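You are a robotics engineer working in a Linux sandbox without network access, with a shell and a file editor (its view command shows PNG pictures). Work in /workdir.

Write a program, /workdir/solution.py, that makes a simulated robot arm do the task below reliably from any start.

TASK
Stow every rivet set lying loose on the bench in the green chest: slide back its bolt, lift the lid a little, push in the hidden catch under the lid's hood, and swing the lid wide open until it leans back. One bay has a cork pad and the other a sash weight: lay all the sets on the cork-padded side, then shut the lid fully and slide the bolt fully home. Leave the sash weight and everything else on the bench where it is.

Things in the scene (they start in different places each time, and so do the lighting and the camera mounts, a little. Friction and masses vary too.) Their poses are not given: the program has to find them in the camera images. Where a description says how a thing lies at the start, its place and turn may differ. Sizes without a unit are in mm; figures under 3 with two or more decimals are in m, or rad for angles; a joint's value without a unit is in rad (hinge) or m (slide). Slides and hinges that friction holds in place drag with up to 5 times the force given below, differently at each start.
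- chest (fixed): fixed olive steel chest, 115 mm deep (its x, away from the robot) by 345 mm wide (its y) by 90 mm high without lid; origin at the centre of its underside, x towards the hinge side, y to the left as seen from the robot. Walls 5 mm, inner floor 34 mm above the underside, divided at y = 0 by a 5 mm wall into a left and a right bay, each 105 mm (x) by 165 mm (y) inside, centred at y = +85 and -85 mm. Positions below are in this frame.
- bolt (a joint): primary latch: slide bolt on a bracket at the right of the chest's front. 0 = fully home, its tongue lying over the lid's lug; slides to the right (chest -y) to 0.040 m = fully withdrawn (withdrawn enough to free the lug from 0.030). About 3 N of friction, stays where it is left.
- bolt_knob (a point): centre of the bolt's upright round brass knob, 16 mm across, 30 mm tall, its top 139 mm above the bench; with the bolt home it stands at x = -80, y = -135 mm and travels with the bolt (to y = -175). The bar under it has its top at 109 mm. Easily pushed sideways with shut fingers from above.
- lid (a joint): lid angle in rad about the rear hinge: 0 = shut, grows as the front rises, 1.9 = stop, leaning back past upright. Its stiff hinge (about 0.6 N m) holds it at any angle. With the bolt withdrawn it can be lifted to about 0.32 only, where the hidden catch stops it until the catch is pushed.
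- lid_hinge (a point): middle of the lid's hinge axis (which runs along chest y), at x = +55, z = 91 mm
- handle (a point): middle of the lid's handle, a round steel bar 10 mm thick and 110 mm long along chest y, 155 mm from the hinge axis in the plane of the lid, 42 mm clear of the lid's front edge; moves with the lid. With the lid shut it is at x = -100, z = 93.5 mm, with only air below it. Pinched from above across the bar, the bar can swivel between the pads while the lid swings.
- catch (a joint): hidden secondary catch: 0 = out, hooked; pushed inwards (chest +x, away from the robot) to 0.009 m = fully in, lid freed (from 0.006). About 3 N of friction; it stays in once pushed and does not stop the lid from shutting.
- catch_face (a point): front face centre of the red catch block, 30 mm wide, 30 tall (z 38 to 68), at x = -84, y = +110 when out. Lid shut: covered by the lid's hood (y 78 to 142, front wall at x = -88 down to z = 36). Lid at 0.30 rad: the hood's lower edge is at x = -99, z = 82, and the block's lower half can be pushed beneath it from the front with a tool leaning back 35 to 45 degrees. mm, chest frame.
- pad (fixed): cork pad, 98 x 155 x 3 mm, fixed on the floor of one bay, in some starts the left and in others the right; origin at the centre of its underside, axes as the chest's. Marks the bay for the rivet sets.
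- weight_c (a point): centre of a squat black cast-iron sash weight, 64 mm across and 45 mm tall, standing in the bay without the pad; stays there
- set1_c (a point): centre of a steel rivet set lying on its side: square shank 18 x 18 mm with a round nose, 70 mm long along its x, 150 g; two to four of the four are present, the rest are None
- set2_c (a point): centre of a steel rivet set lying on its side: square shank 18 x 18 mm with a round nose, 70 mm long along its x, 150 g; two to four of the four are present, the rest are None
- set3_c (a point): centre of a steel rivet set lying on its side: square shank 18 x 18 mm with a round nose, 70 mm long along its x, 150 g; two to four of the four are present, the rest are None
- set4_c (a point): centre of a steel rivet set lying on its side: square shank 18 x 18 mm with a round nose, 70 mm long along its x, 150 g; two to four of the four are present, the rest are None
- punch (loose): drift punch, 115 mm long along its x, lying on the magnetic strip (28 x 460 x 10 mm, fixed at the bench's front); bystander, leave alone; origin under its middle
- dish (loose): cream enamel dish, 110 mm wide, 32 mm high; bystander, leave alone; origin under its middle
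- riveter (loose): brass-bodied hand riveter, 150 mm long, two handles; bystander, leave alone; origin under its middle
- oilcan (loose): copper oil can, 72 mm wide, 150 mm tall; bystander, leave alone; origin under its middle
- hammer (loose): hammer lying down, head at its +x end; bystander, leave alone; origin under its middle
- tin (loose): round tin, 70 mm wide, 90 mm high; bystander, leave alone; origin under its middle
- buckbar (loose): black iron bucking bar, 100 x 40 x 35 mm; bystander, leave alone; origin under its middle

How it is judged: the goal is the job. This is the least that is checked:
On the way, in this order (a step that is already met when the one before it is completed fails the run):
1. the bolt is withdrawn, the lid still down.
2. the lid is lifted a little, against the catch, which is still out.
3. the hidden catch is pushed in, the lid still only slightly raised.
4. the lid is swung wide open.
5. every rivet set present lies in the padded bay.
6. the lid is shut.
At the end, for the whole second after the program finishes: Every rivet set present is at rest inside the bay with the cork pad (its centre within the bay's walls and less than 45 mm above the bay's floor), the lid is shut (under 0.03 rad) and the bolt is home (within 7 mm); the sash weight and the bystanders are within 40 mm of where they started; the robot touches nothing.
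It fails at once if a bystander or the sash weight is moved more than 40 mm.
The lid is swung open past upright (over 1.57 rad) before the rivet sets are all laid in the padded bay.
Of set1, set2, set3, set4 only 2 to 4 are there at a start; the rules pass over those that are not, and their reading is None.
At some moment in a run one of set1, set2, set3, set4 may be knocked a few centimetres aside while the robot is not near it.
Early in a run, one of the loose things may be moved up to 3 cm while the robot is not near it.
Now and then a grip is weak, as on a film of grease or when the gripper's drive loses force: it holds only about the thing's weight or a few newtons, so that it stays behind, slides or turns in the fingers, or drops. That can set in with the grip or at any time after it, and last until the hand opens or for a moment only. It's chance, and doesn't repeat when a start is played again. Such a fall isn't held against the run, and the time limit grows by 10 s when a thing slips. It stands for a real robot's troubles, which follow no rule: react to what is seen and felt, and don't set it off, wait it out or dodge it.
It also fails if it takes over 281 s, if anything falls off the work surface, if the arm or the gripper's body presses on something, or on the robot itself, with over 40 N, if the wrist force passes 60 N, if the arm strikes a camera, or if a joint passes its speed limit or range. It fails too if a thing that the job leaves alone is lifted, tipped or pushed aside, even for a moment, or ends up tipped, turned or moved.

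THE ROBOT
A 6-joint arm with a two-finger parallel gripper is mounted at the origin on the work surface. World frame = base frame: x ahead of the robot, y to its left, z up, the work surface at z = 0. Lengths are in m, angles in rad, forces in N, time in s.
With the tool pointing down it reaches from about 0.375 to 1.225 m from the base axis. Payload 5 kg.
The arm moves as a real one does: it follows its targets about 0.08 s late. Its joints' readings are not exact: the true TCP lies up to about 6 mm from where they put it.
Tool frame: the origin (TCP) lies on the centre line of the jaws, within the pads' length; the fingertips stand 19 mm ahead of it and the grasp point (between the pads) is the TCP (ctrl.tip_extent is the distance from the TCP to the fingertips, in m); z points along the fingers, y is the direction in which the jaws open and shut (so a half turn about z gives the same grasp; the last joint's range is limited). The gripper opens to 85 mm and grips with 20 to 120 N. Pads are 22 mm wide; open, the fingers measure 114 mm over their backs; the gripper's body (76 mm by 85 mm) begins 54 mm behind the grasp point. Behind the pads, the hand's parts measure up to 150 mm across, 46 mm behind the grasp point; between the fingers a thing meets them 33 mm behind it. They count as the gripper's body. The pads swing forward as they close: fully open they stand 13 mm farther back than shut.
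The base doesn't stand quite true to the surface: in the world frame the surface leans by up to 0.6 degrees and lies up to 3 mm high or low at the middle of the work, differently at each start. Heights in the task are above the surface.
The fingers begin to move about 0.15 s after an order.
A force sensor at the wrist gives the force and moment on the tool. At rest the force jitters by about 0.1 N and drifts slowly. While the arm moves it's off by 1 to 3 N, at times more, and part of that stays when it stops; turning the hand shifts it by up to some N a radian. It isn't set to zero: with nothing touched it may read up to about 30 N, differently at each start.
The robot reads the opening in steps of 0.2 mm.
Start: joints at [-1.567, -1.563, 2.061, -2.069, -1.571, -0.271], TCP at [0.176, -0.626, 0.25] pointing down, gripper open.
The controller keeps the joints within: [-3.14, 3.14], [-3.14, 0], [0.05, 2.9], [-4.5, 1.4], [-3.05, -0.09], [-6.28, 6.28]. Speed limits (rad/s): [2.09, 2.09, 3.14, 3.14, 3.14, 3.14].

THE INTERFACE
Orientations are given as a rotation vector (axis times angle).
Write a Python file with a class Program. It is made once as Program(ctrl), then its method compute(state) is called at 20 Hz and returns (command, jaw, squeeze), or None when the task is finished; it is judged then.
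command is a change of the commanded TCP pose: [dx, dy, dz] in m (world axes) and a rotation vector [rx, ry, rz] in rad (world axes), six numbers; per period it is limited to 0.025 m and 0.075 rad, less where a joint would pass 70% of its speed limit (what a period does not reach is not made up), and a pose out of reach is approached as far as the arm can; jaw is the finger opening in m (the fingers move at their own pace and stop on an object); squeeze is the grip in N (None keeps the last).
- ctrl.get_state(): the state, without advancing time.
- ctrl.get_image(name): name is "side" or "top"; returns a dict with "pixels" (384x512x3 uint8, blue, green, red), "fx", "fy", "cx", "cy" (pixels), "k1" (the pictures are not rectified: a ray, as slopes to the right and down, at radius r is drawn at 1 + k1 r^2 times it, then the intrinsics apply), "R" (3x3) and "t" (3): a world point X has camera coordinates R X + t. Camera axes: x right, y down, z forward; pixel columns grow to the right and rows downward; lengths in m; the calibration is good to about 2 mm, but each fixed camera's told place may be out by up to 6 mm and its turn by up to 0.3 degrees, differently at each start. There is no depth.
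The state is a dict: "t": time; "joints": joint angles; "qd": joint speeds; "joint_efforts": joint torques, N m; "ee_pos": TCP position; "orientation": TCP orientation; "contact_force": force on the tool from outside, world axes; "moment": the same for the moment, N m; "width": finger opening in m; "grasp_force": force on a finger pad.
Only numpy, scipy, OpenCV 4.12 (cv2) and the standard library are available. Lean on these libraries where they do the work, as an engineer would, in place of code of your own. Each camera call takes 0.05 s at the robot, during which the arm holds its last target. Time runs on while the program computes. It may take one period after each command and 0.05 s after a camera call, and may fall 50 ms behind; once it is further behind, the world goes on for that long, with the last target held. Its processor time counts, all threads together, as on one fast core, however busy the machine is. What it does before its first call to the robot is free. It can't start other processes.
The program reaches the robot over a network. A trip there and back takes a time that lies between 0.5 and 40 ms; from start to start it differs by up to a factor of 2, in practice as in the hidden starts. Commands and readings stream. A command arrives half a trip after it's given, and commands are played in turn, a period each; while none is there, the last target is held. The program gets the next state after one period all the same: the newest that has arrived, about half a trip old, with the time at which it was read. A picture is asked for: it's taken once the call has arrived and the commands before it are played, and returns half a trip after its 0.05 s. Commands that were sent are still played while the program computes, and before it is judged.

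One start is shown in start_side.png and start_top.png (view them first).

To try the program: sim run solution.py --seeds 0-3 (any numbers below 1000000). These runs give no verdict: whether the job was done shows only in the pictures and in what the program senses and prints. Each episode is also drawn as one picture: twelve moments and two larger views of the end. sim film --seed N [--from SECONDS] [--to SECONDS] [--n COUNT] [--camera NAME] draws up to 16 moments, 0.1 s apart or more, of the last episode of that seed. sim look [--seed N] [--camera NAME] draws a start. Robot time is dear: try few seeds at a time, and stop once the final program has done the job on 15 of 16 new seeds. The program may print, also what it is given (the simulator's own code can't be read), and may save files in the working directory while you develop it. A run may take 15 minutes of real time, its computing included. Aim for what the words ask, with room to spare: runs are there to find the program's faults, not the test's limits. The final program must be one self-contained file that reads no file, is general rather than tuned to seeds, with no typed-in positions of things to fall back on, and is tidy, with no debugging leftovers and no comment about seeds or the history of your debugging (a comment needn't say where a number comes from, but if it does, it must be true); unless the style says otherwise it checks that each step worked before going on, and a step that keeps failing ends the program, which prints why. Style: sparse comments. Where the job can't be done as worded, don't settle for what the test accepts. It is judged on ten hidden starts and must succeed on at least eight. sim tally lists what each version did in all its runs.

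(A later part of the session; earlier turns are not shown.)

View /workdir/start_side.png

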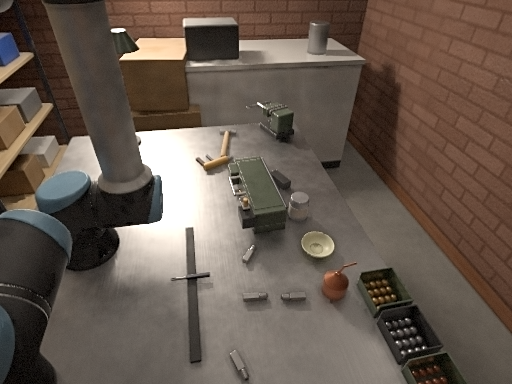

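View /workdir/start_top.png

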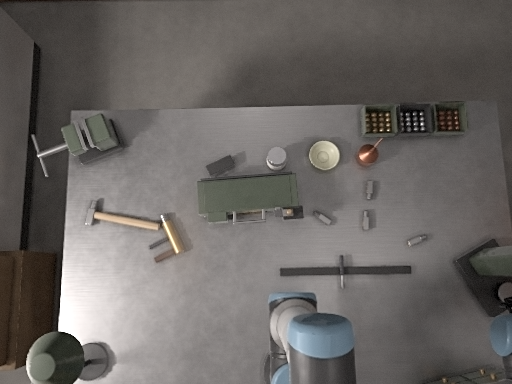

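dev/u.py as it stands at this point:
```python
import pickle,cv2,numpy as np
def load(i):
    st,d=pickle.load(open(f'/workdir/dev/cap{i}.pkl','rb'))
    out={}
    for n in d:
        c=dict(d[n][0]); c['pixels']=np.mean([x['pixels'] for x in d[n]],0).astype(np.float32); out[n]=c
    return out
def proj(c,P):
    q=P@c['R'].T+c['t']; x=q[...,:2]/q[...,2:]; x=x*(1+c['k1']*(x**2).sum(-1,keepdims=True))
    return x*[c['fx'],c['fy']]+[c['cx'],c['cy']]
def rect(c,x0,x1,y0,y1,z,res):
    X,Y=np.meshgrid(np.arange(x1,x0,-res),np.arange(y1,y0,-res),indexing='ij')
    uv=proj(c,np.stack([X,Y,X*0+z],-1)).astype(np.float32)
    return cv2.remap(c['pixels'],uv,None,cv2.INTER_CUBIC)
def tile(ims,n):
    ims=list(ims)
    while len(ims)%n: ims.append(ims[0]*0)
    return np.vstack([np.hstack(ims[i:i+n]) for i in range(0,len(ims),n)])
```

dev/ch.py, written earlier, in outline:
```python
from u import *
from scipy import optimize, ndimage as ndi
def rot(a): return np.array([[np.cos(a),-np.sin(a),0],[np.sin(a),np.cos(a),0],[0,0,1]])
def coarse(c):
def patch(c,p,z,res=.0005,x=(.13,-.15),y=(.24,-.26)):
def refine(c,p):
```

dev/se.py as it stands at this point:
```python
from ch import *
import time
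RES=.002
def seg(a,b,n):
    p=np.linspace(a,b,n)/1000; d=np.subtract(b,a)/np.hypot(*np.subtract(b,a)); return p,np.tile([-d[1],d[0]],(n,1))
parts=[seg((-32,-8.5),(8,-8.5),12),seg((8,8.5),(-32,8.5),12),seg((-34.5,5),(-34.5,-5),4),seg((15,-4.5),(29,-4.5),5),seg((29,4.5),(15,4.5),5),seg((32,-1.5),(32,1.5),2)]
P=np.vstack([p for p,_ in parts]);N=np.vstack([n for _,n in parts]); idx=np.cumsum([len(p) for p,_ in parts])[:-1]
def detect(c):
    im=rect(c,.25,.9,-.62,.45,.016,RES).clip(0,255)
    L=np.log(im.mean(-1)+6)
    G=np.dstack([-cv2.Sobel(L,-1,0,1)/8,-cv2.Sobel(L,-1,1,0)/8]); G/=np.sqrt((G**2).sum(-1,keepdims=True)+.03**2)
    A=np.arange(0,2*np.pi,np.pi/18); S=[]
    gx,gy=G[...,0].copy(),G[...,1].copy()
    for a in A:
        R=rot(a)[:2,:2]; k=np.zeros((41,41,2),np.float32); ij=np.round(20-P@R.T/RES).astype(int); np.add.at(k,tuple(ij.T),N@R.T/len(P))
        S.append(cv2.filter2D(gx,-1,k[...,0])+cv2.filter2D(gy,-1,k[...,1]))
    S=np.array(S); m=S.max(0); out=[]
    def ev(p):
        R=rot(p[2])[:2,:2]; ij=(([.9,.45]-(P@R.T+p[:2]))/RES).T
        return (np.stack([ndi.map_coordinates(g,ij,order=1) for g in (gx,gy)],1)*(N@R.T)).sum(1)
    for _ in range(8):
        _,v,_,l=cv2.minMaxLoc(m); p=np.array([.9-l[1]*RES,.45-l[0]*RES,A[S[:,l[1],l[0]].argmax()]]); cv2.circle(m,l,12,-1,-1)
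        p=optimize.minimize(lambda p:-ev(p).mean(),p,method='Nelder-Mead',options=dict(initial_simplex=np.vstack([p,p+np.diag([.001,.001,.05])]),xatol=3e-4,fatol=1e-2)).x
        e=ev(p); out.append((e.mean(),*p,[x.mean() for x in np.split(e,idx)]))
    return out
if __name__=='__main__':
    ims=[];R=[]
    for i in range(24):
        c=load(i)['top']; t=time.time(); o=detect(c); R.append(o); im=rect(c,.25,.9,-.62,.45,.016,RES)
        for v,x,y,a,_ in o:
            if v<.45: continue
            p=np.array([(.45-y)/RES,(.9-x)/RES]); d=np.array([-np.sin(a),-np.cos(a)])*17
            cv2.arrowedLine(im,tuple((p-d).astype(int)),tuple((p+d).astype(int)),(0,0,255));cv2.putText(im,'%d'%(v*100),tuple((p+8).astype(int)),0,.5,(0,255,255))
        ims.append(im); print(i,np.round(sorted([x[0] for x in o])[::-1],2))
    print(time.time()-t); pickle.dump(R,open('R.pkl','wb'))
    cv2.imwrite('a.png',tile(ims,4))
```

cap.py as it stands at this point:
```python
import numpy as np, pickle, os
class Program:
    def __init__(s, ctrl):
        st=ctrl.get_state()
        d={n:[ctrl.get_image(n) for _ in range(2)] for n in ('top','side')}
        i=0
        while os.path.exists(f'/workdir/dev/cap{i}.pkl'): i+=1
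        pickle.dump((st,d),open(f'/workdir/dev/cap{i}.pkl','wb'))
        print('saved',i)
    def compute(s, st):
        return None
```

```bash
cd /workdir; cat > dev/p1.py <<'E'
"""Stows the loose rivet sets in the chest's cork-padded bay, then shuts and bolts the chest.

Lengths are in mm, in the chest's frame unless noted. The top camera finds the chest and what lies
around it; three touches then tie the arm to the same frame.
"""
import itertools
from collections import namedtuple

import cv2
import numpy as np
from scipy import ndimage, optimize
from scipy.spatial import cKDTree
from scipy.spatial.transform import Rotation

DT = 0.05
TOOL_DOWN = np.diag([1.0, -1.0, -1.0])
UP = np.array([0.0, 0.0, 1.0])
TIP = 19.0
CREEP = 4.0  # mm/s, wherever the fingers may land on something hard
CARRY_Z = 185.0
PARK = np.array([260.0, -440.0, 220.0])  # base frame, clear of the top camera's view
LEAN = -0.08  # pitch that keeps the wrist off the open lid's hood

HINGE = np.array([55.0, 0.0, 91.0])
HANDLE = np.array([-100.0, 0.0, 93.5])
LID_TOP, PAD_TOP, BAY_Y = 96.0, 37.0, 85.0
LID_CAUGHT, LID_OPEN = 0.32, 1.9
KNOB_X, KNOB_HOME, KNOB_BACK = -80.0, -135.0, -175.0
BODY_BOXES = [((-58, -173, 0), (58, 173, 90)), ((-103, -184, 45), (-58, -113, 100)),
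              ((-92, -192, 100), (-68, -115, 109)), ((-88, -183, 109), (-72, -127, 139)),
              ((-84, 85, 30), (-58, 135, 75))]
LID_BOXES = [((-58, -173, 91), (62, 173, 97)), ((-90, 78, 36), (-58, 142, 96)),
             ((-105, -55, 88), (-58, 55, 99)), ((-90, -113, 91), (-58, -86, 106))]
SET_BALANCE = -4.0  # centre of mass along a set, whose nose points to +x
SET_AREA = 1150.0

Grasp = namedtuple("Grasp", "pose opening set_ahead clearance awkward score")


class Failure(Exception):
    pass


def turn(yaw):
    return Rotation.from_euler("z", yaw).as_matrix()


def tool_axes(angles):
    return Rotation.from_euler("ZYX", angles).as_matrix() @ TOOL_DOWN


def placed(points, pose):
    return np.asarray(points, float) @ turn(pose[2]).T + (pose[0], pose[1], 0)


def on_lid(points, angle):
    c, s = np.cos(angle), np.sin(angle)
    return HINGE + (np.asarray(points, float) - HINGE) @ np.array([[c, 0, -s], [0, 1, 0], [s, 0, c]])


def box_points(low, high, step=7.0):
    ticks = [np.linspace(a, b, int((b - a) / step) + 2) for a, b in zip(low, high)]
    points = np.stack(np.meshgrid(*ticks), -1).reshape(-1, 3)
    return points[((points == low) | (points == high)).any(1)]


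def round_points(centre, profile):
    angles = np.linspace(0, 2 * np.pi, 40, endpoint=False)
    return np.vstack([np.c_[centre[0] + r * np.cos(angles), centre[1] + r * np.sin(angles), np.full(40, z)]
                      for r, z in profile])


def chest_parts(lid):
    return [box_points(*b) for b in BODY_BOXES] + [on_lid(box_points(*b), lid) for b in LID_BOXES]


def edge_points(segments, step):
    """Points along the segments, with the unit direction of each."""
    points, directions = [], []
    for a, b in np.array(segments, float):
        length = np.linalg.norm(b - a)
        count = int(length / step) + 1
        points.append(np.linspace(a, b, count))
        directions.append(np.tile((b - a) / length, (count, 1)))
    return np.vstack(points), np.vstack(directions)


def maximise(score, start, steps):
    start = np.array(start, float)
    options = dict(initial_simplex=np.vstack([start, start + np.diag(steps)]), xatol=0.02, fatol=1e-3)
    result = optimize.minimize(lambda p: -score(p), start, method="Nelder-Mead", options=options)
    return result.x, -result.fun


class Picture:
    """An averaged top picture as log colours, with its camera expressed in the frame (x, y, yaw)."""

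    def __init__(self, shots, frame=(0.0, 0.0, 0.0)):
        self.camera = shots[0]
        self.log = np.log(np.mean([s["pixels"] for s in shots], 0, dtype=np.float32) + 6)
        self.R = self.camera["R"] @ turn(frame[2])
        self.t = self.camera["R"] @ (frame[0], frame[1], 0) + self.camera["t"] * 1000
        self.eye = -self.t @ self.R
        self.base = -np.array([frame[0], frame[1], 0]) @ turn(frame[2])
        blue, green, red = cv2.split(self.log)
        self.grey, self.green, self.warm = (blue + green + red) / 3, green - (blue + red) / 2, red - blue

    def project(self, points):
        c = self.camera
        seen = points @ self.R.T + self.t
        ray = seen[..., :2] / seen[..., 2:]
        return ray * (1 + c["k1"] * (ray ** 2).sum(-1, keepdims=True)) * (c["fx"], c["fy"]) + (c["cx"], c["cy"])

    def sample(self, layer, points):
        return ndimage.map_coordinates(layer, np.moveaxis(self.project(points), -1, 0)[::-1], order=1, mode="nearest")


class Plan:
    """A level grid onto which pictures are rectified; rows run along x and columns along y."""

    def __init__(self, picture, x_range, y_range, z, step):
        self.picture, self.corner, self.z, self.step = picture, np.array([x_range[0], y_range[0]]), z, step
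        x, y = np.meshgrid(np.arange(*x_range, step), np.arange(*y_range, step), indexing="ij")
        self.points = np.dstack([x, y, np.full(x.shape, z)]).astype(float)
        self.pixels = picture.project(self.points).astype(np.float32)

    def view(self, layer):
        return cv2.remap(layer, self.pixels, None, cv2.INTER_CUBIC, borderMode=cv2.BORDER_REPLICATE)

    def cells(self, points):
        return (points[..., :2] - self.corner) / self.step

    def hidden_by(self, parts):
        mask, eye = np.zeros(self.points.shape[:2], np.uint8), self.picture.eye
        for part in parts:
            cast = eye + (part - eye) * (self.z - eye[2]) / (part[:, 2:] - eye[2])
            cv2.fillConvexPoly(mask, cv2.convexHull(np.round(self.cells(cast)[:, ::-1]).astype(np.int32)), 1)
        return mask > 0

    def best_match(self, layer, inside, reach, yaws=(0.0,), allowed=True):
        """Pose and contrast of the patch inside(x, y, margin) that stands out most from its rim."""
        ticks = np.arange(-(reach // self.step), reach // self.step + 1) * self.step
        x, y = np.meshgrid(ticks, ticks, indexing="ij")
        found = []
        for yaw in yaws:
            u, v = x * np.cos(yaw) + y * np.sin(yaw), y * np.cos(yaw) - x * np.sin(yaw)
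            core = inside(u, v, 0)
            rim = inside(u, v, 14) & ~core
            response = cv2.filter2D(layer, -1, (core / core.sum() - rim / rim.sum()).astype(np.float32)) * allowed
            peak = np.unravel_index(response.argmax(), response.shape)
            found.append((response[peak], *self.points[peak][:2], yaw))
        best = max(found)
        return np.array(best[1:]), best[0]


def rectangle(half_x, half_y):
    return lambda x, y, margin: (abs(x) < half_x + margin) & (abs(y) < half_y + margin)


def disc(radius):
    return lambda x, y, margin: np.hypot(x, y) < radius + margin


def find_chest(picture):
    """The shut chest's x, y and yaw in the base frame."""
    plan = Plan(picture, (300, 1050), (-700, 700), LID_TOP, 4)
    green = plan.view(picture.green)
    green = np.clip(green - np.median(green), 0, 0.12)
    rough, contrast = plan.best_match(green, rectangle(57.5, 172.5), 200, np.arange(-0.7, 0.71, 0.035))
    if contrast < 0.015:
        raise Failure("the chest is not in sight")
    outline = [((-50, -172.5), (50, -172.5)), ((60, -150), (60, 150)), ((50, 172.5), (-50, 172.5)),
               ((-88, 138), (-88, 82))]
    points, along = edge_points([[(*end, LID_TOP) for end in edge] for edge in outline], 3)
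    inward = np.cross(UP, along)

    def score(pose):
        return sum(np.sign(d) * picture.sample(picture.green, placed(points + d * inward, pose)).mean()
                   for d in (-4, -2, 2, 4))

    return maximise(lambda pose: 100 * score(pose), rough, (4, 4, 0.02))[0]


def find_lid_angle(picture):
    flat = [((-57.5, a), (-57.5, b)) for a, b in ((-170, -116), (-84, -58), (-42, 42), (145, 170))]
    flat += [((-55, y), (20, y)) for y in (-172.5, 172.5)] + [((-88, 80), (-88, 140))]
    flat += [((-86, y), (-62, y)) for y in (78, 142, -55, -45, 45, 55)] + [((x, -50), (x, 50)) for x in (-104, -95)]
    edges = [[(*end, LID_TOP - 1) for end in edge] for edge in flat]
    edges += [((-88, y, 40), (-88, y, 92)) for y in (78, 142)]
    points, along = edge_points(edges, 3)
    angles = np.arange(0, LID_OPEN + 0.005, 0.01)
    at = np.array([picture.project(on_lid(points, a)) for a in angles])
    tangent = np.array([picture.project(on_lid(points + along, a)) for a in angles]) - at
    normal = 0.6 * tangent[..., ::-1] * (1, -1) / np.linalg.norm(tangent, axis=-1, keepdims=True)
    one, other = (cv2.remap(picture.log, (at + s * normal).astype(np.float32), None, cv2.INTER_CUBIC) for s in (1, -1))
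    strength = np.linalg.norm(one - other, axis=-1)
    return angles[(strength / np.hypot(strength, 0.4)).mean(1).argmax()]


def find_tin(picture, taken, last):
    """The tin is as grey as the bench, so it is found by the rim of its top."""
    plan = Plan(picture, (-100, 400), (-450, 250), 90, 2)
    grey = plan.view(picture.grey)
    gx, gy = (cv2.Sobel(grey, -1, *order) / 8 for order in ((0, 1), (1, 0)))
    free = ~ndimage.binary_dilation(plan.hidden_by(taken), iterations=2)
    votes = np.zeros_like(grey)
    for a in np.linspace(0, 2 * np.pi, 48, endpoint=False):
        across = abs(gx * np.cos(a) + gy * np.sin(a))
        vote = across / np.sqrt(gx ** 2 + gy ** 2 + 0.012 ** 2) * free
        votes += np.roll(vote, np.round(-35 / plan.step * np.array([np.cos(a), np.sin(a)])).astype(int), (0, 1)) / 48
    if last is not None:
        votes *= np.linalg.norm(plan.points[..., :2] - last, axis=-1) < 40
    peak = np.unravel_index(votes.argmax(), votes.shape)
    return plan.points[peak][:2] if last is None or votes[peak] > 0.55 else last


def find_bystanders(picture, chest, last_tin):
    """Point clouds of the things near the sets, and the tin's place."""
    plan = Plan(picture, (-450, 350), (-750, 250), 30, 3)
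    free = ~plan.hidden_by(chest)
    grey, warm, green = (v - np.median(v) for v in map(plan.view, (picture.grey, picture.warm, picture.green)))
    dish = plan.best_match(np.clip(green, 0, 0.08) * (grey > -0.1) * free, disc(54), 72)[0]
    can = plan.best_match(np.clip(warm - 2 * green, 0, 0.6), disc(36), 54)[0]
    spouts = [placed(np.linspace((0, 0, 95), (60, 0, 150), 12), (*can[:2], a)) for a in np.arange(0, 2 * np.pi, 0.1)]
    spout = max(spouts, key=lambda points: picture.sample(picture.warm, points[6:]).mean())
    things = [round_points(dish, ((55, 32), (42, 25), (50, 20), (40, 5))),
              round_points(can, [(37, z) for z in range(5, 66, 10)] + [(28, 78), (18, 90), (9, 102)]),
              np.vstack([spout + shift for shift in box_points((-7, -7, -4), (7, 7, 4), 20)])]
    tin = find_tin(picture, chest + things, last_tin)
    things.append(round_points(tin, [(36, z) for z in range(10, 91, 10)] + [(20, 90)]))

    plan = Plan(picture, (-450, -50), (-750, 250), 14, 3)
    grey, yaw = plan.view(picture.grey), np.arctan2(picture.R[1, 1], -picture.R[1, 0])
    strip = plan.best_match(-np.clip(grey - np.median(grey), -0.5, 0), rectangle(14, 230), 246,
                            -yaw + np.arange(-0.1, 0.11, 0.02))[0]
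    across, along = np.moveaxis(((plan.points - (*strip[:2], 0)) @ turn(strip[2]))[..., :2], -1, 0)
    relief = cv2.morphologyEx(grey, cv2.MORPH_GRADIENT, np.ones((1, 3), np.uint8))
    punch = plan.best_match(np.minimum(relief, 0.3), rectangle(57, 8), 72, strip[2] + np.arange(-0.5, 0.51, 0.1),
                            (abs(across) < 35) & (abs(along) < 215))[0]
    things += [placed(box_points((-14, -230, 0), (14, 230, 10)), strip),
               placed(box_points((-60, -11, 10), (60, 11, 24)), punch)]
    return things, tin


def find_sets(picture, blockers):
    """Poses of the sets on the bench. Each shows as a grey body that is brighter than its own dark outline."""
    outline = [((-32, -8.5), (8, -8.5)), ((15, -4.5), (29, -4.5)), ((32, -2), (32, 2)), ((29, 4.5), (15, 4.5)),
               ((8, 8.5), (-32, 8.5)), ((-34.5, 5.5), (-34.5, -5.5))]
    points, along = edge_points([[(*end, 0) for end in edge] for edge in outline], 3.5)
    inward = np.cross(UP, along)
    plan = Plan(picture, (picture.base[0] + 250, picture.base[0] + 900), (-780, 320), 16, 2)
    grey = plan.view(picture.grey)
    visible = ~plan.hidden_by(blockers)
    gx, gy = (cv2.Sobel(grey, -1, *order) / 8 for order in ((0, 1), (1, 0)))
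    scale = visible / np.sqrt(gx ** 2 + gy ** 2 + 0.03 ** 2)
    layers = [gx * scale, gy * scale, visible.astype(np.float32)]

    yaws, scores = np.arange(0, 2 * np.pi, np.pi / 18), []
    for yaw in yaws:
        kernel = np.zeros((41, 41, 3), np.float32)
        cells = np.round(20 + (points @ turn(yaw).T)[:, :2] / plan.step).astype(int)
        np.add.at(kernel, tuple(cells.T), (inward @ turn(yaw).T + UP) / len(points))
        x, y, seen = (cv2.filter2D(layer, -1, kernel[..., i]) for i, layer in enumerate(layers))
        scores.append((x + y) / np.maximum(seen, 0.65))

    def score(pose):
        cells = plan.cells(placed(points, pose)).T
        x, y, seen = (ndimage.map_coordinates(layer, cells, order=1) for layer in layers)
        normal = inward @ turn(pose[2]).T
        return (x * normal[:, 0] + y * normal[:, 1]).mean() / max(seen.mean(), 0.65)

    def looks_like_steel_on_bench(pose):
        shank = placed(np.linspace((-28, 0, 16), (5, 0, 16), 8), pose)
        around = placed(round_points((0, 0), ((48, 16),)), pose)
        tint = abs(np.median(picture.sample(picture.warm, shank)) - np.median(plan.view(picture.warm)))
        return tint < 0.2 and np.percentile(picture.sample(picture.grey, around), 65) > np.median(grey) - 0.5

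    best, best_yaw, sets = np.max(scores, 0), yaws[np.argmax(scores, 0)], []
    peaks = np.argwhere((best == ndimage.maximum_filter(best, 13)) & (best > 0.5))
    for cell in sorted(map(tuple, peaks), key=lambda c: -best[c]):
        rough = (*plan.points[cell][:2], best_yaw[cell])
        if not looks_like_steel_on_bench(rough) or any(np.hypot(*(s[:2] - rough[:2])) < 17 for s in sets):
            continue
        pose, fit = max((maximise(score, np.add(rough, (0, 0, flip)), (1, 1, 0.05)) for flip in (0, np.pi)),
                        key=lambda result: result[1])
        if fit > 0.72:
            sets.append(pose)
    return sets


def find_padded_side(picture):
    plans = {side: Plan(picture, (-35, 45), (side * BAY_Y - 65, side * BAY_Y + 65), PAD_TOP, 3) for side in (1, -1)}
    left, right = (np.median(plan.view(picture.warm)) for plan in plans.values())
    if abs(left - right) < 0.15:
        raise Failure("the cork pad is not in sight")
    return 1 if left > right else -1


def find_covered_cork(picture, side):
    """Points of the padded bay where steel hides the cork, one per 4 mm2."""
    plan = Plan(picture, (-42, 40), (side * BAY_Y - 68, side * BAY_Y + 68), PAD_TOP + 16, 2)
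    warm = plan.view(picture.warm)
    cork, steel = np.percentile(warm, 85), np.median(picture.warm[100:280, 150:400])
    return plan.points[ndimage.binary_opening(warm < (cork + steel) / 2, iterations=1)][:, :2]


def set_points(pose):
    return placed(box_points((-35, -9, 2), (35, 9, 18)), pose)


def hand_clearance(points, tcp, axes, opening):
    """Room between the points and the hand, for each of several hand poses, its way in included."""
    x, y, z = np.moveaxis((points - tcp[:, None]) @ axes, -1, 0)
    half = opening / 2
    half_x = np.interp(-z, (0, 24, 28, 46, 50, 120, 130), (11, 14, 20, 20, 38, 38, 50))
    half_y = np.interp(-z, (-TIP, 0, 30, 64, 130, 160), (half + 8, half + 14.5, half + 33, 66, 66, 50))
    rounding = np.interp(-z, (46, 50, 120, 130), (0, 25, 25, 48))
    dx, dy = abs(x) - half_x + rounding, abs(y) - half_y + rounding
    beside = np.hypot(np.maximum(dx, 0), np.maximum(dy, 0)) + np.minimum(np.maximum(dx, dy), 0) - rounding
    return np.maximum(beside, z - TIP).min(1)


def plan_grasp(pose, obstacles, base):
    """The plainest grasp across the set's shank that leaves the hand room."""
    yaw = (pose[2] + np.pi / 2) % np.pi - np.pi / 2
    nose = np.sign(np.cos(pose[2] - yaw))
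    near = obstacles[np.hypot(*(obstacles[:, :2] - pose[:2]).T) < 90 + obstacles[:, 2]]
    near = np.vstack([near, (pose[0], pose[1], -100)])
    options = np.array(list(itertools.product(
        (0, -0.2, 0.2, -0.4, 0.4), (LEAN, 0.05, -0.22, 0.2, -0.4, 0.4, -0.6, 0.6), (0, -0.15, 0.15, -0.3, 0.3, -0.45, 0.45),
        (SET_BALANCE, 2, -14, -24), (0, -4, 4))))
    skew, pitch, roll, along, aside = options.T
    awkward = (abs(pitch - LEAN) > 0.15) | (abs(roll) > 0.2) | (abs(along - SET_BALANCE) > 11) | (abs(skew) > 0.3)
    cost = (8 * abs(skew) + 5 * abs(pitch - LEAN) + 12 * abs(roll) + 0.15 * abs(along - SET_BALANCE)
            + 0.25 * abs(aside) + 2 * awkward)
    angles = np.c_[yaw + skew, pitch, roll]
    axes = tool_axes(angles)
    best = None
    for opening, penalty in ((44, 0), (35, 1.5)):
        lowest = 11 * abs(axes[:, 2, 0]) + (opening / 2 + 8) * abs(axes[:, 2, 1])
        back = TIP + (9 - lowest) / axes[:, 2, 2]
        tcp = placed(np.c_[along, aside, np.full(len(along), 9)], pose) - axes[:, :, 2] * back[:, None]
        wrist_reach = np.hypot(*(tcp - 270 * axes[:, :, 2] - base)[:, :2].T)
        order = [i for i in np.argsort(cost) if wrist_reach[i] > 345]
        for batch in np.array_split(order, len(order) // 30 + 1):
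            if not len(batch) or best and best.score >= 12 - penalty - cost[batch[0]]:
                break
            room = hand_clearance(near, tcp[batch], axes[batch], opening)
            score = np.minimum(room, 12) - 2 * np.maximum(6 - room, 0) - cost[batch] - penalty
            k = score.argmax()
            if best is None or score[k] > best.score:
                i = batch[k]
                best = Grasp(np.r_[tcp[i], angles[i]], opening, -nose * along[i], room[k], awkward[i], score[k])
    return best


def find_free_spot(near, obstacles, base):
    """A place on the open bench, to the right of the chest, where a set is easy to take."""
    spots = np.stack(np.meshgrid(np.arange(-220, 100, 10), np.arange(-560, -280, 10)), -1).reshape(-1, 2)
    needed = np.where(obstacles[:, 2] > 35, 120, 70)
    room = np.min([cKDTree(obstacles[needed == n, :2]).query(spots)[0] - n for n in (70, 120)], 0)
    ahead, reach = spots[:, 0] - base[0], np.hypot(*(spots - base[:2]).T)
    score = np.minimum(room, 0) - 0.05 * np.hypot(*(spots - near[:2]).T)
    return spots[np.where((ahead > 400) & (reach > 500), score, -np.inf).argmax()]


E
cat > dev/tv.py <<'E'
import pickle,time,sys
exec(open('/workdir/dev/p1.py').read())
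from u import tile
import ch,u
def draw(shots,frame,lid,sc=1.5):
    t=time.time();pic=Picture(shots,frame); chest=chest_parts(lid); th,tin=find_bystanders(pic,chest,None); t1=time.time(); S=find_sets(pic,chest+[th[0],th[1],th[5]]); t2=time.time()
    im=cv2.resize(shots[0]['pixels'],None,fx=3,fy=3,interpolation=cv2.INTER_CUBIC)
    P=lambda p:((pic.project(np.asarray(p,float))+.5)*3-.5).round().astype(int)
    for k in th:
        for p in P(k[::3]): cv2.circle(im,tuple(p),0,(255,128,0))
    info=[]
    for i,s in enumerate(S):
        a,b=P(placed([(-35,0,16),(35,0,16)],s)); cv2.arrowedLine(im,tuple(a),tuple(b),(0,0,255))
        ob=np.vstack(chest_parts(0 if s[0]>40 and s[1]>-260 else 1.9)+th+[set_points(o) for j,o in enumerate(S) if j!=i]); g=plan_grasp(s,ob,pic.base)
        info.append('(%d,%d) c%.0f%s'%(s[0],s[1],g.clearance,'' if g.score>11 else ' %s o%d a%d %s'%((g.pose[3:]-[(s[2]+np.pi/2)%np.pi-np.pi/2,0,0]).round(2),g.opening,g.set_ahead,'AWK'*int(g.awkward))))
    print(len(S),'lid',round(find_lid_angle(pic),2),'t %.1f %.1f %.1f'%(t1-t,t2-t1,time.time()-t2),*info)
    return im[330:880,540:1340]
if __name__=='__main__':
  ims=[];acc=[]
  for i in range(24):
    shots=pickle.load(open(f'cap{i}.pkl','rb'))[1]['top']; fr=find_chest(Picture(shots)); print(i,end=' ')
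    ims.append(draw(shots,fr,0)); acc.append(ch.patch(u.load(i)['top'],fr*[.001,.001,1],.096))
  cv2.imwrite('a.png',tile(ims[:12],3));cv2.imwrite('b.png',tile(ims[12:],3))
  m=np.mean(acc,0).mean(-1); xs=130-.5*np.arange(560)
  for y in (165,110,20):
    pr=m[:,int((240-y)*2)-4:int((240-y)*2)+4].mean(1); g=np.gradient(pr); print(y,[(xs[k],round(g[k],1)) for k in range(1,559) if abs(g[k])>.8 and abs(g[k])>=abs(g[k-1]) and abs(g[k])>abs(g[k+1])])
  I=pickle.load(open('ims52_4.pkl','rb')); fr=find_chest(Picture([I['start']['top']]))
  for n in I: print(n,find_lid_angle(Picture([I[n]['top']],fr)))
E
cd dev; OMP_NUM_THREADS=1 python3 tv.py
```

View /workdir/dev/a.png

View /workdir/dev/b.png

```text
0 5 lid 1.33 t 0.1 1.1 0.1 (-26,-257) c26 (-158,-217) c20 (0,-403) c49 (298,-475) c13 [ 0.   -0.08  0.  ] o35 a-4  (307,-550) c56
1 4 lid 0.08 t 0.1 1.1 0.1 (-85,-390) c39 (-202,-175) c27 (-335,-689) c100 (259,-446) c100
2 3 lid 1.34 t 0.1 1.1 0.0 (-50,-415) c96 (-58,-609) c100 (86,-380) c14 [ 0.   -0.08 -0.15] o35 a4 
3 7 lid 1.35 t 0.1 1.0 0.7 (-88,-400) c44 (-106,-509) c62 (-196,-339) c24 (303,-655) c14 [ 0.   -0.08  0.  ] o35 a4  (-65,243) c19 [ 0.   -0.08 -0.15] o44 a-4  (305,-605) c14 [ 0.   -0.08  0.  ] o35 a4  (83,79) c9 [ 0.    0.6  -0.45] o35 a4 AWK
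4 6 lid 0.0 t 0.1 1.0 0.1 (-115,-545) c84 (-93,-334) c73 (62,-399) c20 [0.  0.4 0. ] o44 a4 AWK (-60,-453) c35 (277,-642) c100 (272,-513) c48
5 7 lid 1.35 t 0.1 1.0 0.2 (108,-251) c15 [0.   0.05 0.15] o44 a-4  (-20,-456) c-2 [ 0.   -0.6   0.45] o44 a2 AWK (-16,-480) c-2 [0.   0.6  0.45] o44 a-2 AWK (-162,265) c12 (316,-452) c94 (-104,302) c23 (-312,-182) c17 [ 0.   0.2 -0.3] o44 a4 AWK
6 4 lid 1.32 t 0.1 1.0 0.1 (-106,-258) c14 [ 0.   -0.22  0.  ] o44 a4  (-112,-334) c30 (34,-342) c12 [ 0.   -0.6  -0.15] o44 a14 AWK (215,-648) c100
7 8 lid 1.3 t 0.1 1.0 0.3 (-131,-150) c12 [ 0.   -0.6  -0.15] o44 a4 AWK (-48,-350) c23 (277,-430) c11 [ 0.   -0.08  0.  ] o44 a4  (-104,-233) c12 [0.  0.6 0. ] o44 a-4 AWK (-130,-308) c36 (272,-508) c12 [ 0.   -0.6   0.45] o44 a24 AWK (282,-483) c0 [ 0.    0.05 -0.45] o35 a4 AWK (-184,-746) c100
8 3 lid 1.42 t 0.1 1.0 0.1 (-70,-349) c68 (141,-222) c10 [ 0.   -0.08 -0.15] o35 a-4  (305,-478) c64
9 6 lid 0.0 t 0.1 1.2 0.2 (-154,-223) c13 (-24,-376) c29 (-82,-258) c12 [ 0.   -0.08  0.15] o44 a4  (-153,292) c-2 [-0.4  -0.6  -0.45] o44 a4 AWK (-156,309) c-2 [ 0.4  -0.4   0.45] o44 a-4 AWK (265,-665) c101
10 7 lid 1.39 t 0.1 0.9 0.9 (-4,-321) c71 (69,-583) c11 [ 0.   -0.08  0.  ] o35 a4  (91,-268) c-3 [ 0.2  -0.4   0.45] o44 a4 AWK (76,-508) c30 (376,-541) c7 [0.   0.6  0.45] o44 a-24 AWK (359,-538) c-1 [-0.2  -0.4  -0.45] o44 a-4 AWK (91,-268) c-3 [-0.2  -0.4  -0.45] o44 a4 AWK
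11 4 lid 0.02 t 0.1 0.9 0.5 (63,-559) c70 (16,-470) c28 (-134,234) c5 [-0.4   0.6   0.45] o44 a-24 AWK (-147,250) c0 [ 0.4  -0.6   0.45] o44 a2 AWK
12 4 lid 1.35 t 0.1 1.0 0.3 (-91,-334) c14 [ 0.2  -0.08  0.  ] o44 a-2  (11,-378) c15 (-50,-397) c-2 [-0.4  -0.4  -0.45] o44 a4 AWK (-50,-418) c-2 [-0.4   0.4   0.45] o44 a-4 AWK
13 4 lid 0.0 t 0.1 1.0 0.1 (54,-379) c24 (48,-493) c44 (-21,-436) c18 (18,-304) c14 [ 0.   -0.08  0.  ] o44 a4 
14 5 lid 1.37 t 0.1 1.1 0.1 (-114,-333) c37 (-77,-237) c14 (-135,-429) c36 (-20,-413) c16 (324,-649) c100
15 4 lid 0.07 t 0.1 0.9 0.0 (-10,-381) c20 (-69,-307) c21 (-27,-459) c17 (-5,-577) c67
16 6 lid 1.29 t 0.1 1.1 0.1 (-78,-294) c50 (-168,-184) c33 (-132,-457) c77 (-41,-376) c18 (-260,-725) c100 (219,-346) c53
17 9 lid 1.34 t 0.1 1.0 0.3 (48,-409) c13 (307,-538) c-2 [-0.4   0.6  -0.45] o44 a-2 AWK (-18,-315) c41 (-145,-542) c57 (-49,-407) c48 (246,-724) c6 [0.2  0.6  0.45] o44 a-2 AWK (307,-562) c7 [-0.2   0.2   0.45] o44 a4 AWK (246,-685) c6 [0.2  0.6  0.45] o44 a-2 AWK (276,-516) c10 [ 0.   -0.08  0.  ] o44 a24 AWK
18 6 lid 1.33 t 0.1 1.0 0.1 (-47,-402) c35 (-7,-513) c52 (23,-405) c13 [ 0.  -0.6  0. ] o44 a24 AWK (-80,-246) c17 [ 0.   -0.08  0.3 ] o44 a4 AWK (-178,-753) c100 (-221,262) c101
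19 6 lid 1.31 t 0.1 0.9 0.6 (33,-267) c29 (-63,-566) c101 (91,68) c12 [ 0.    0.2  -0.45] o35 a-4 AWK (257,-602) c-1 [ 0.4   0.4  -0.45] o44 a-4 AWK (254,-580) c8 [ 0.   -0.6  -0.45] o44 a24 AWK (257,-627) c11 [0.   0.6  0.45] o44 a-24 AWK
20 7 lid 1.3 t 0.1 1.1 0.5 (-31,-264) c20 (-103,-416) c-3 [-0.2  -0.4  -0.45] o44 a4 AWK (-217,-454) c68 (92,118) c12 [ 0.    0.05 -0.45] o35 a-4 AWK (197,-588) c57 (188,-485) c58 (-103,-416) c-3 [ 0.2  -0.4   0.45] o44 a4 AWK
21 5 lid 1.32 t 0.1 1.0 0.4 (-9,-302) c38 (-118,-434) c101 (-139,-90) c18 (-95,-200) c11 [-0.4   0.6   0.15] o44 a-2 AWK (229,-434) c73
22 4 lid 0.07 t 0.1 0.9 0.1 (14,-378) c16 (45,-455) c23 (359,-740) c-1 [ 0.4  -0.6   0.45] o44 a2 AWK (362,-764) c-1 [-0.4   0.6   0.45] o44 a-2 AWK
23 7 lid 1.34 t 0.1 1.0 0.1 (-104,-395) c18 (-85,-619) c101 (-167,-409) c15 (86,-405) c13 [ 0.  -0.4  0. ] o44 a2 AWK (293,-751) c-3 [ 0.   -0.4   0.45] o44 a4 AWK (291,-731) c-3 [ 0.   -0.4  -0.45] o44 a-4 AWK (303,-423) c36
165 [(np.float64(58.0), np.float32(-5.5)), (np.float64(-59.0), np.float32(3.0))]
110 [(np.float64(71.0), np.float32(1.0)), (np.float64(65.5), np.float32(-6.9)), (np.float64(60.0), np.float32(-3.6)), (np.float64(55.0), np.float32(5.7)), (np.float64(-56.5), np.float32(0.9)), (np.float64(-90.0), np.float32(2.4))]
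20 [(np.float64(71.5), np.float32(0.8)), (np.float64(65.5), np.float32(-6.6)), (np.float64(60.0), np.float32(-3.2)), (np.float64(55.0), np.float32(5.3)), (np.float64(-51.5), np.float32(1.2)), (np.float64(-57.0), np.float32(-0.9)), (np.float64(-66.0), np.float32(-2.3)), (np.float64(-70.5), np.float32(1.5)), (np.float64(-87.0), np.float32(1.0)), (np.float64(-91.5), np.float32(-0.9)), (np.float64(-96.0), np.float32(7.7)), (np.float64(-100.5), np.float32(-4.2))]
start 1.42
ajar 0.29
mid 0.9500000000000001
open 1.9000000000000001
```

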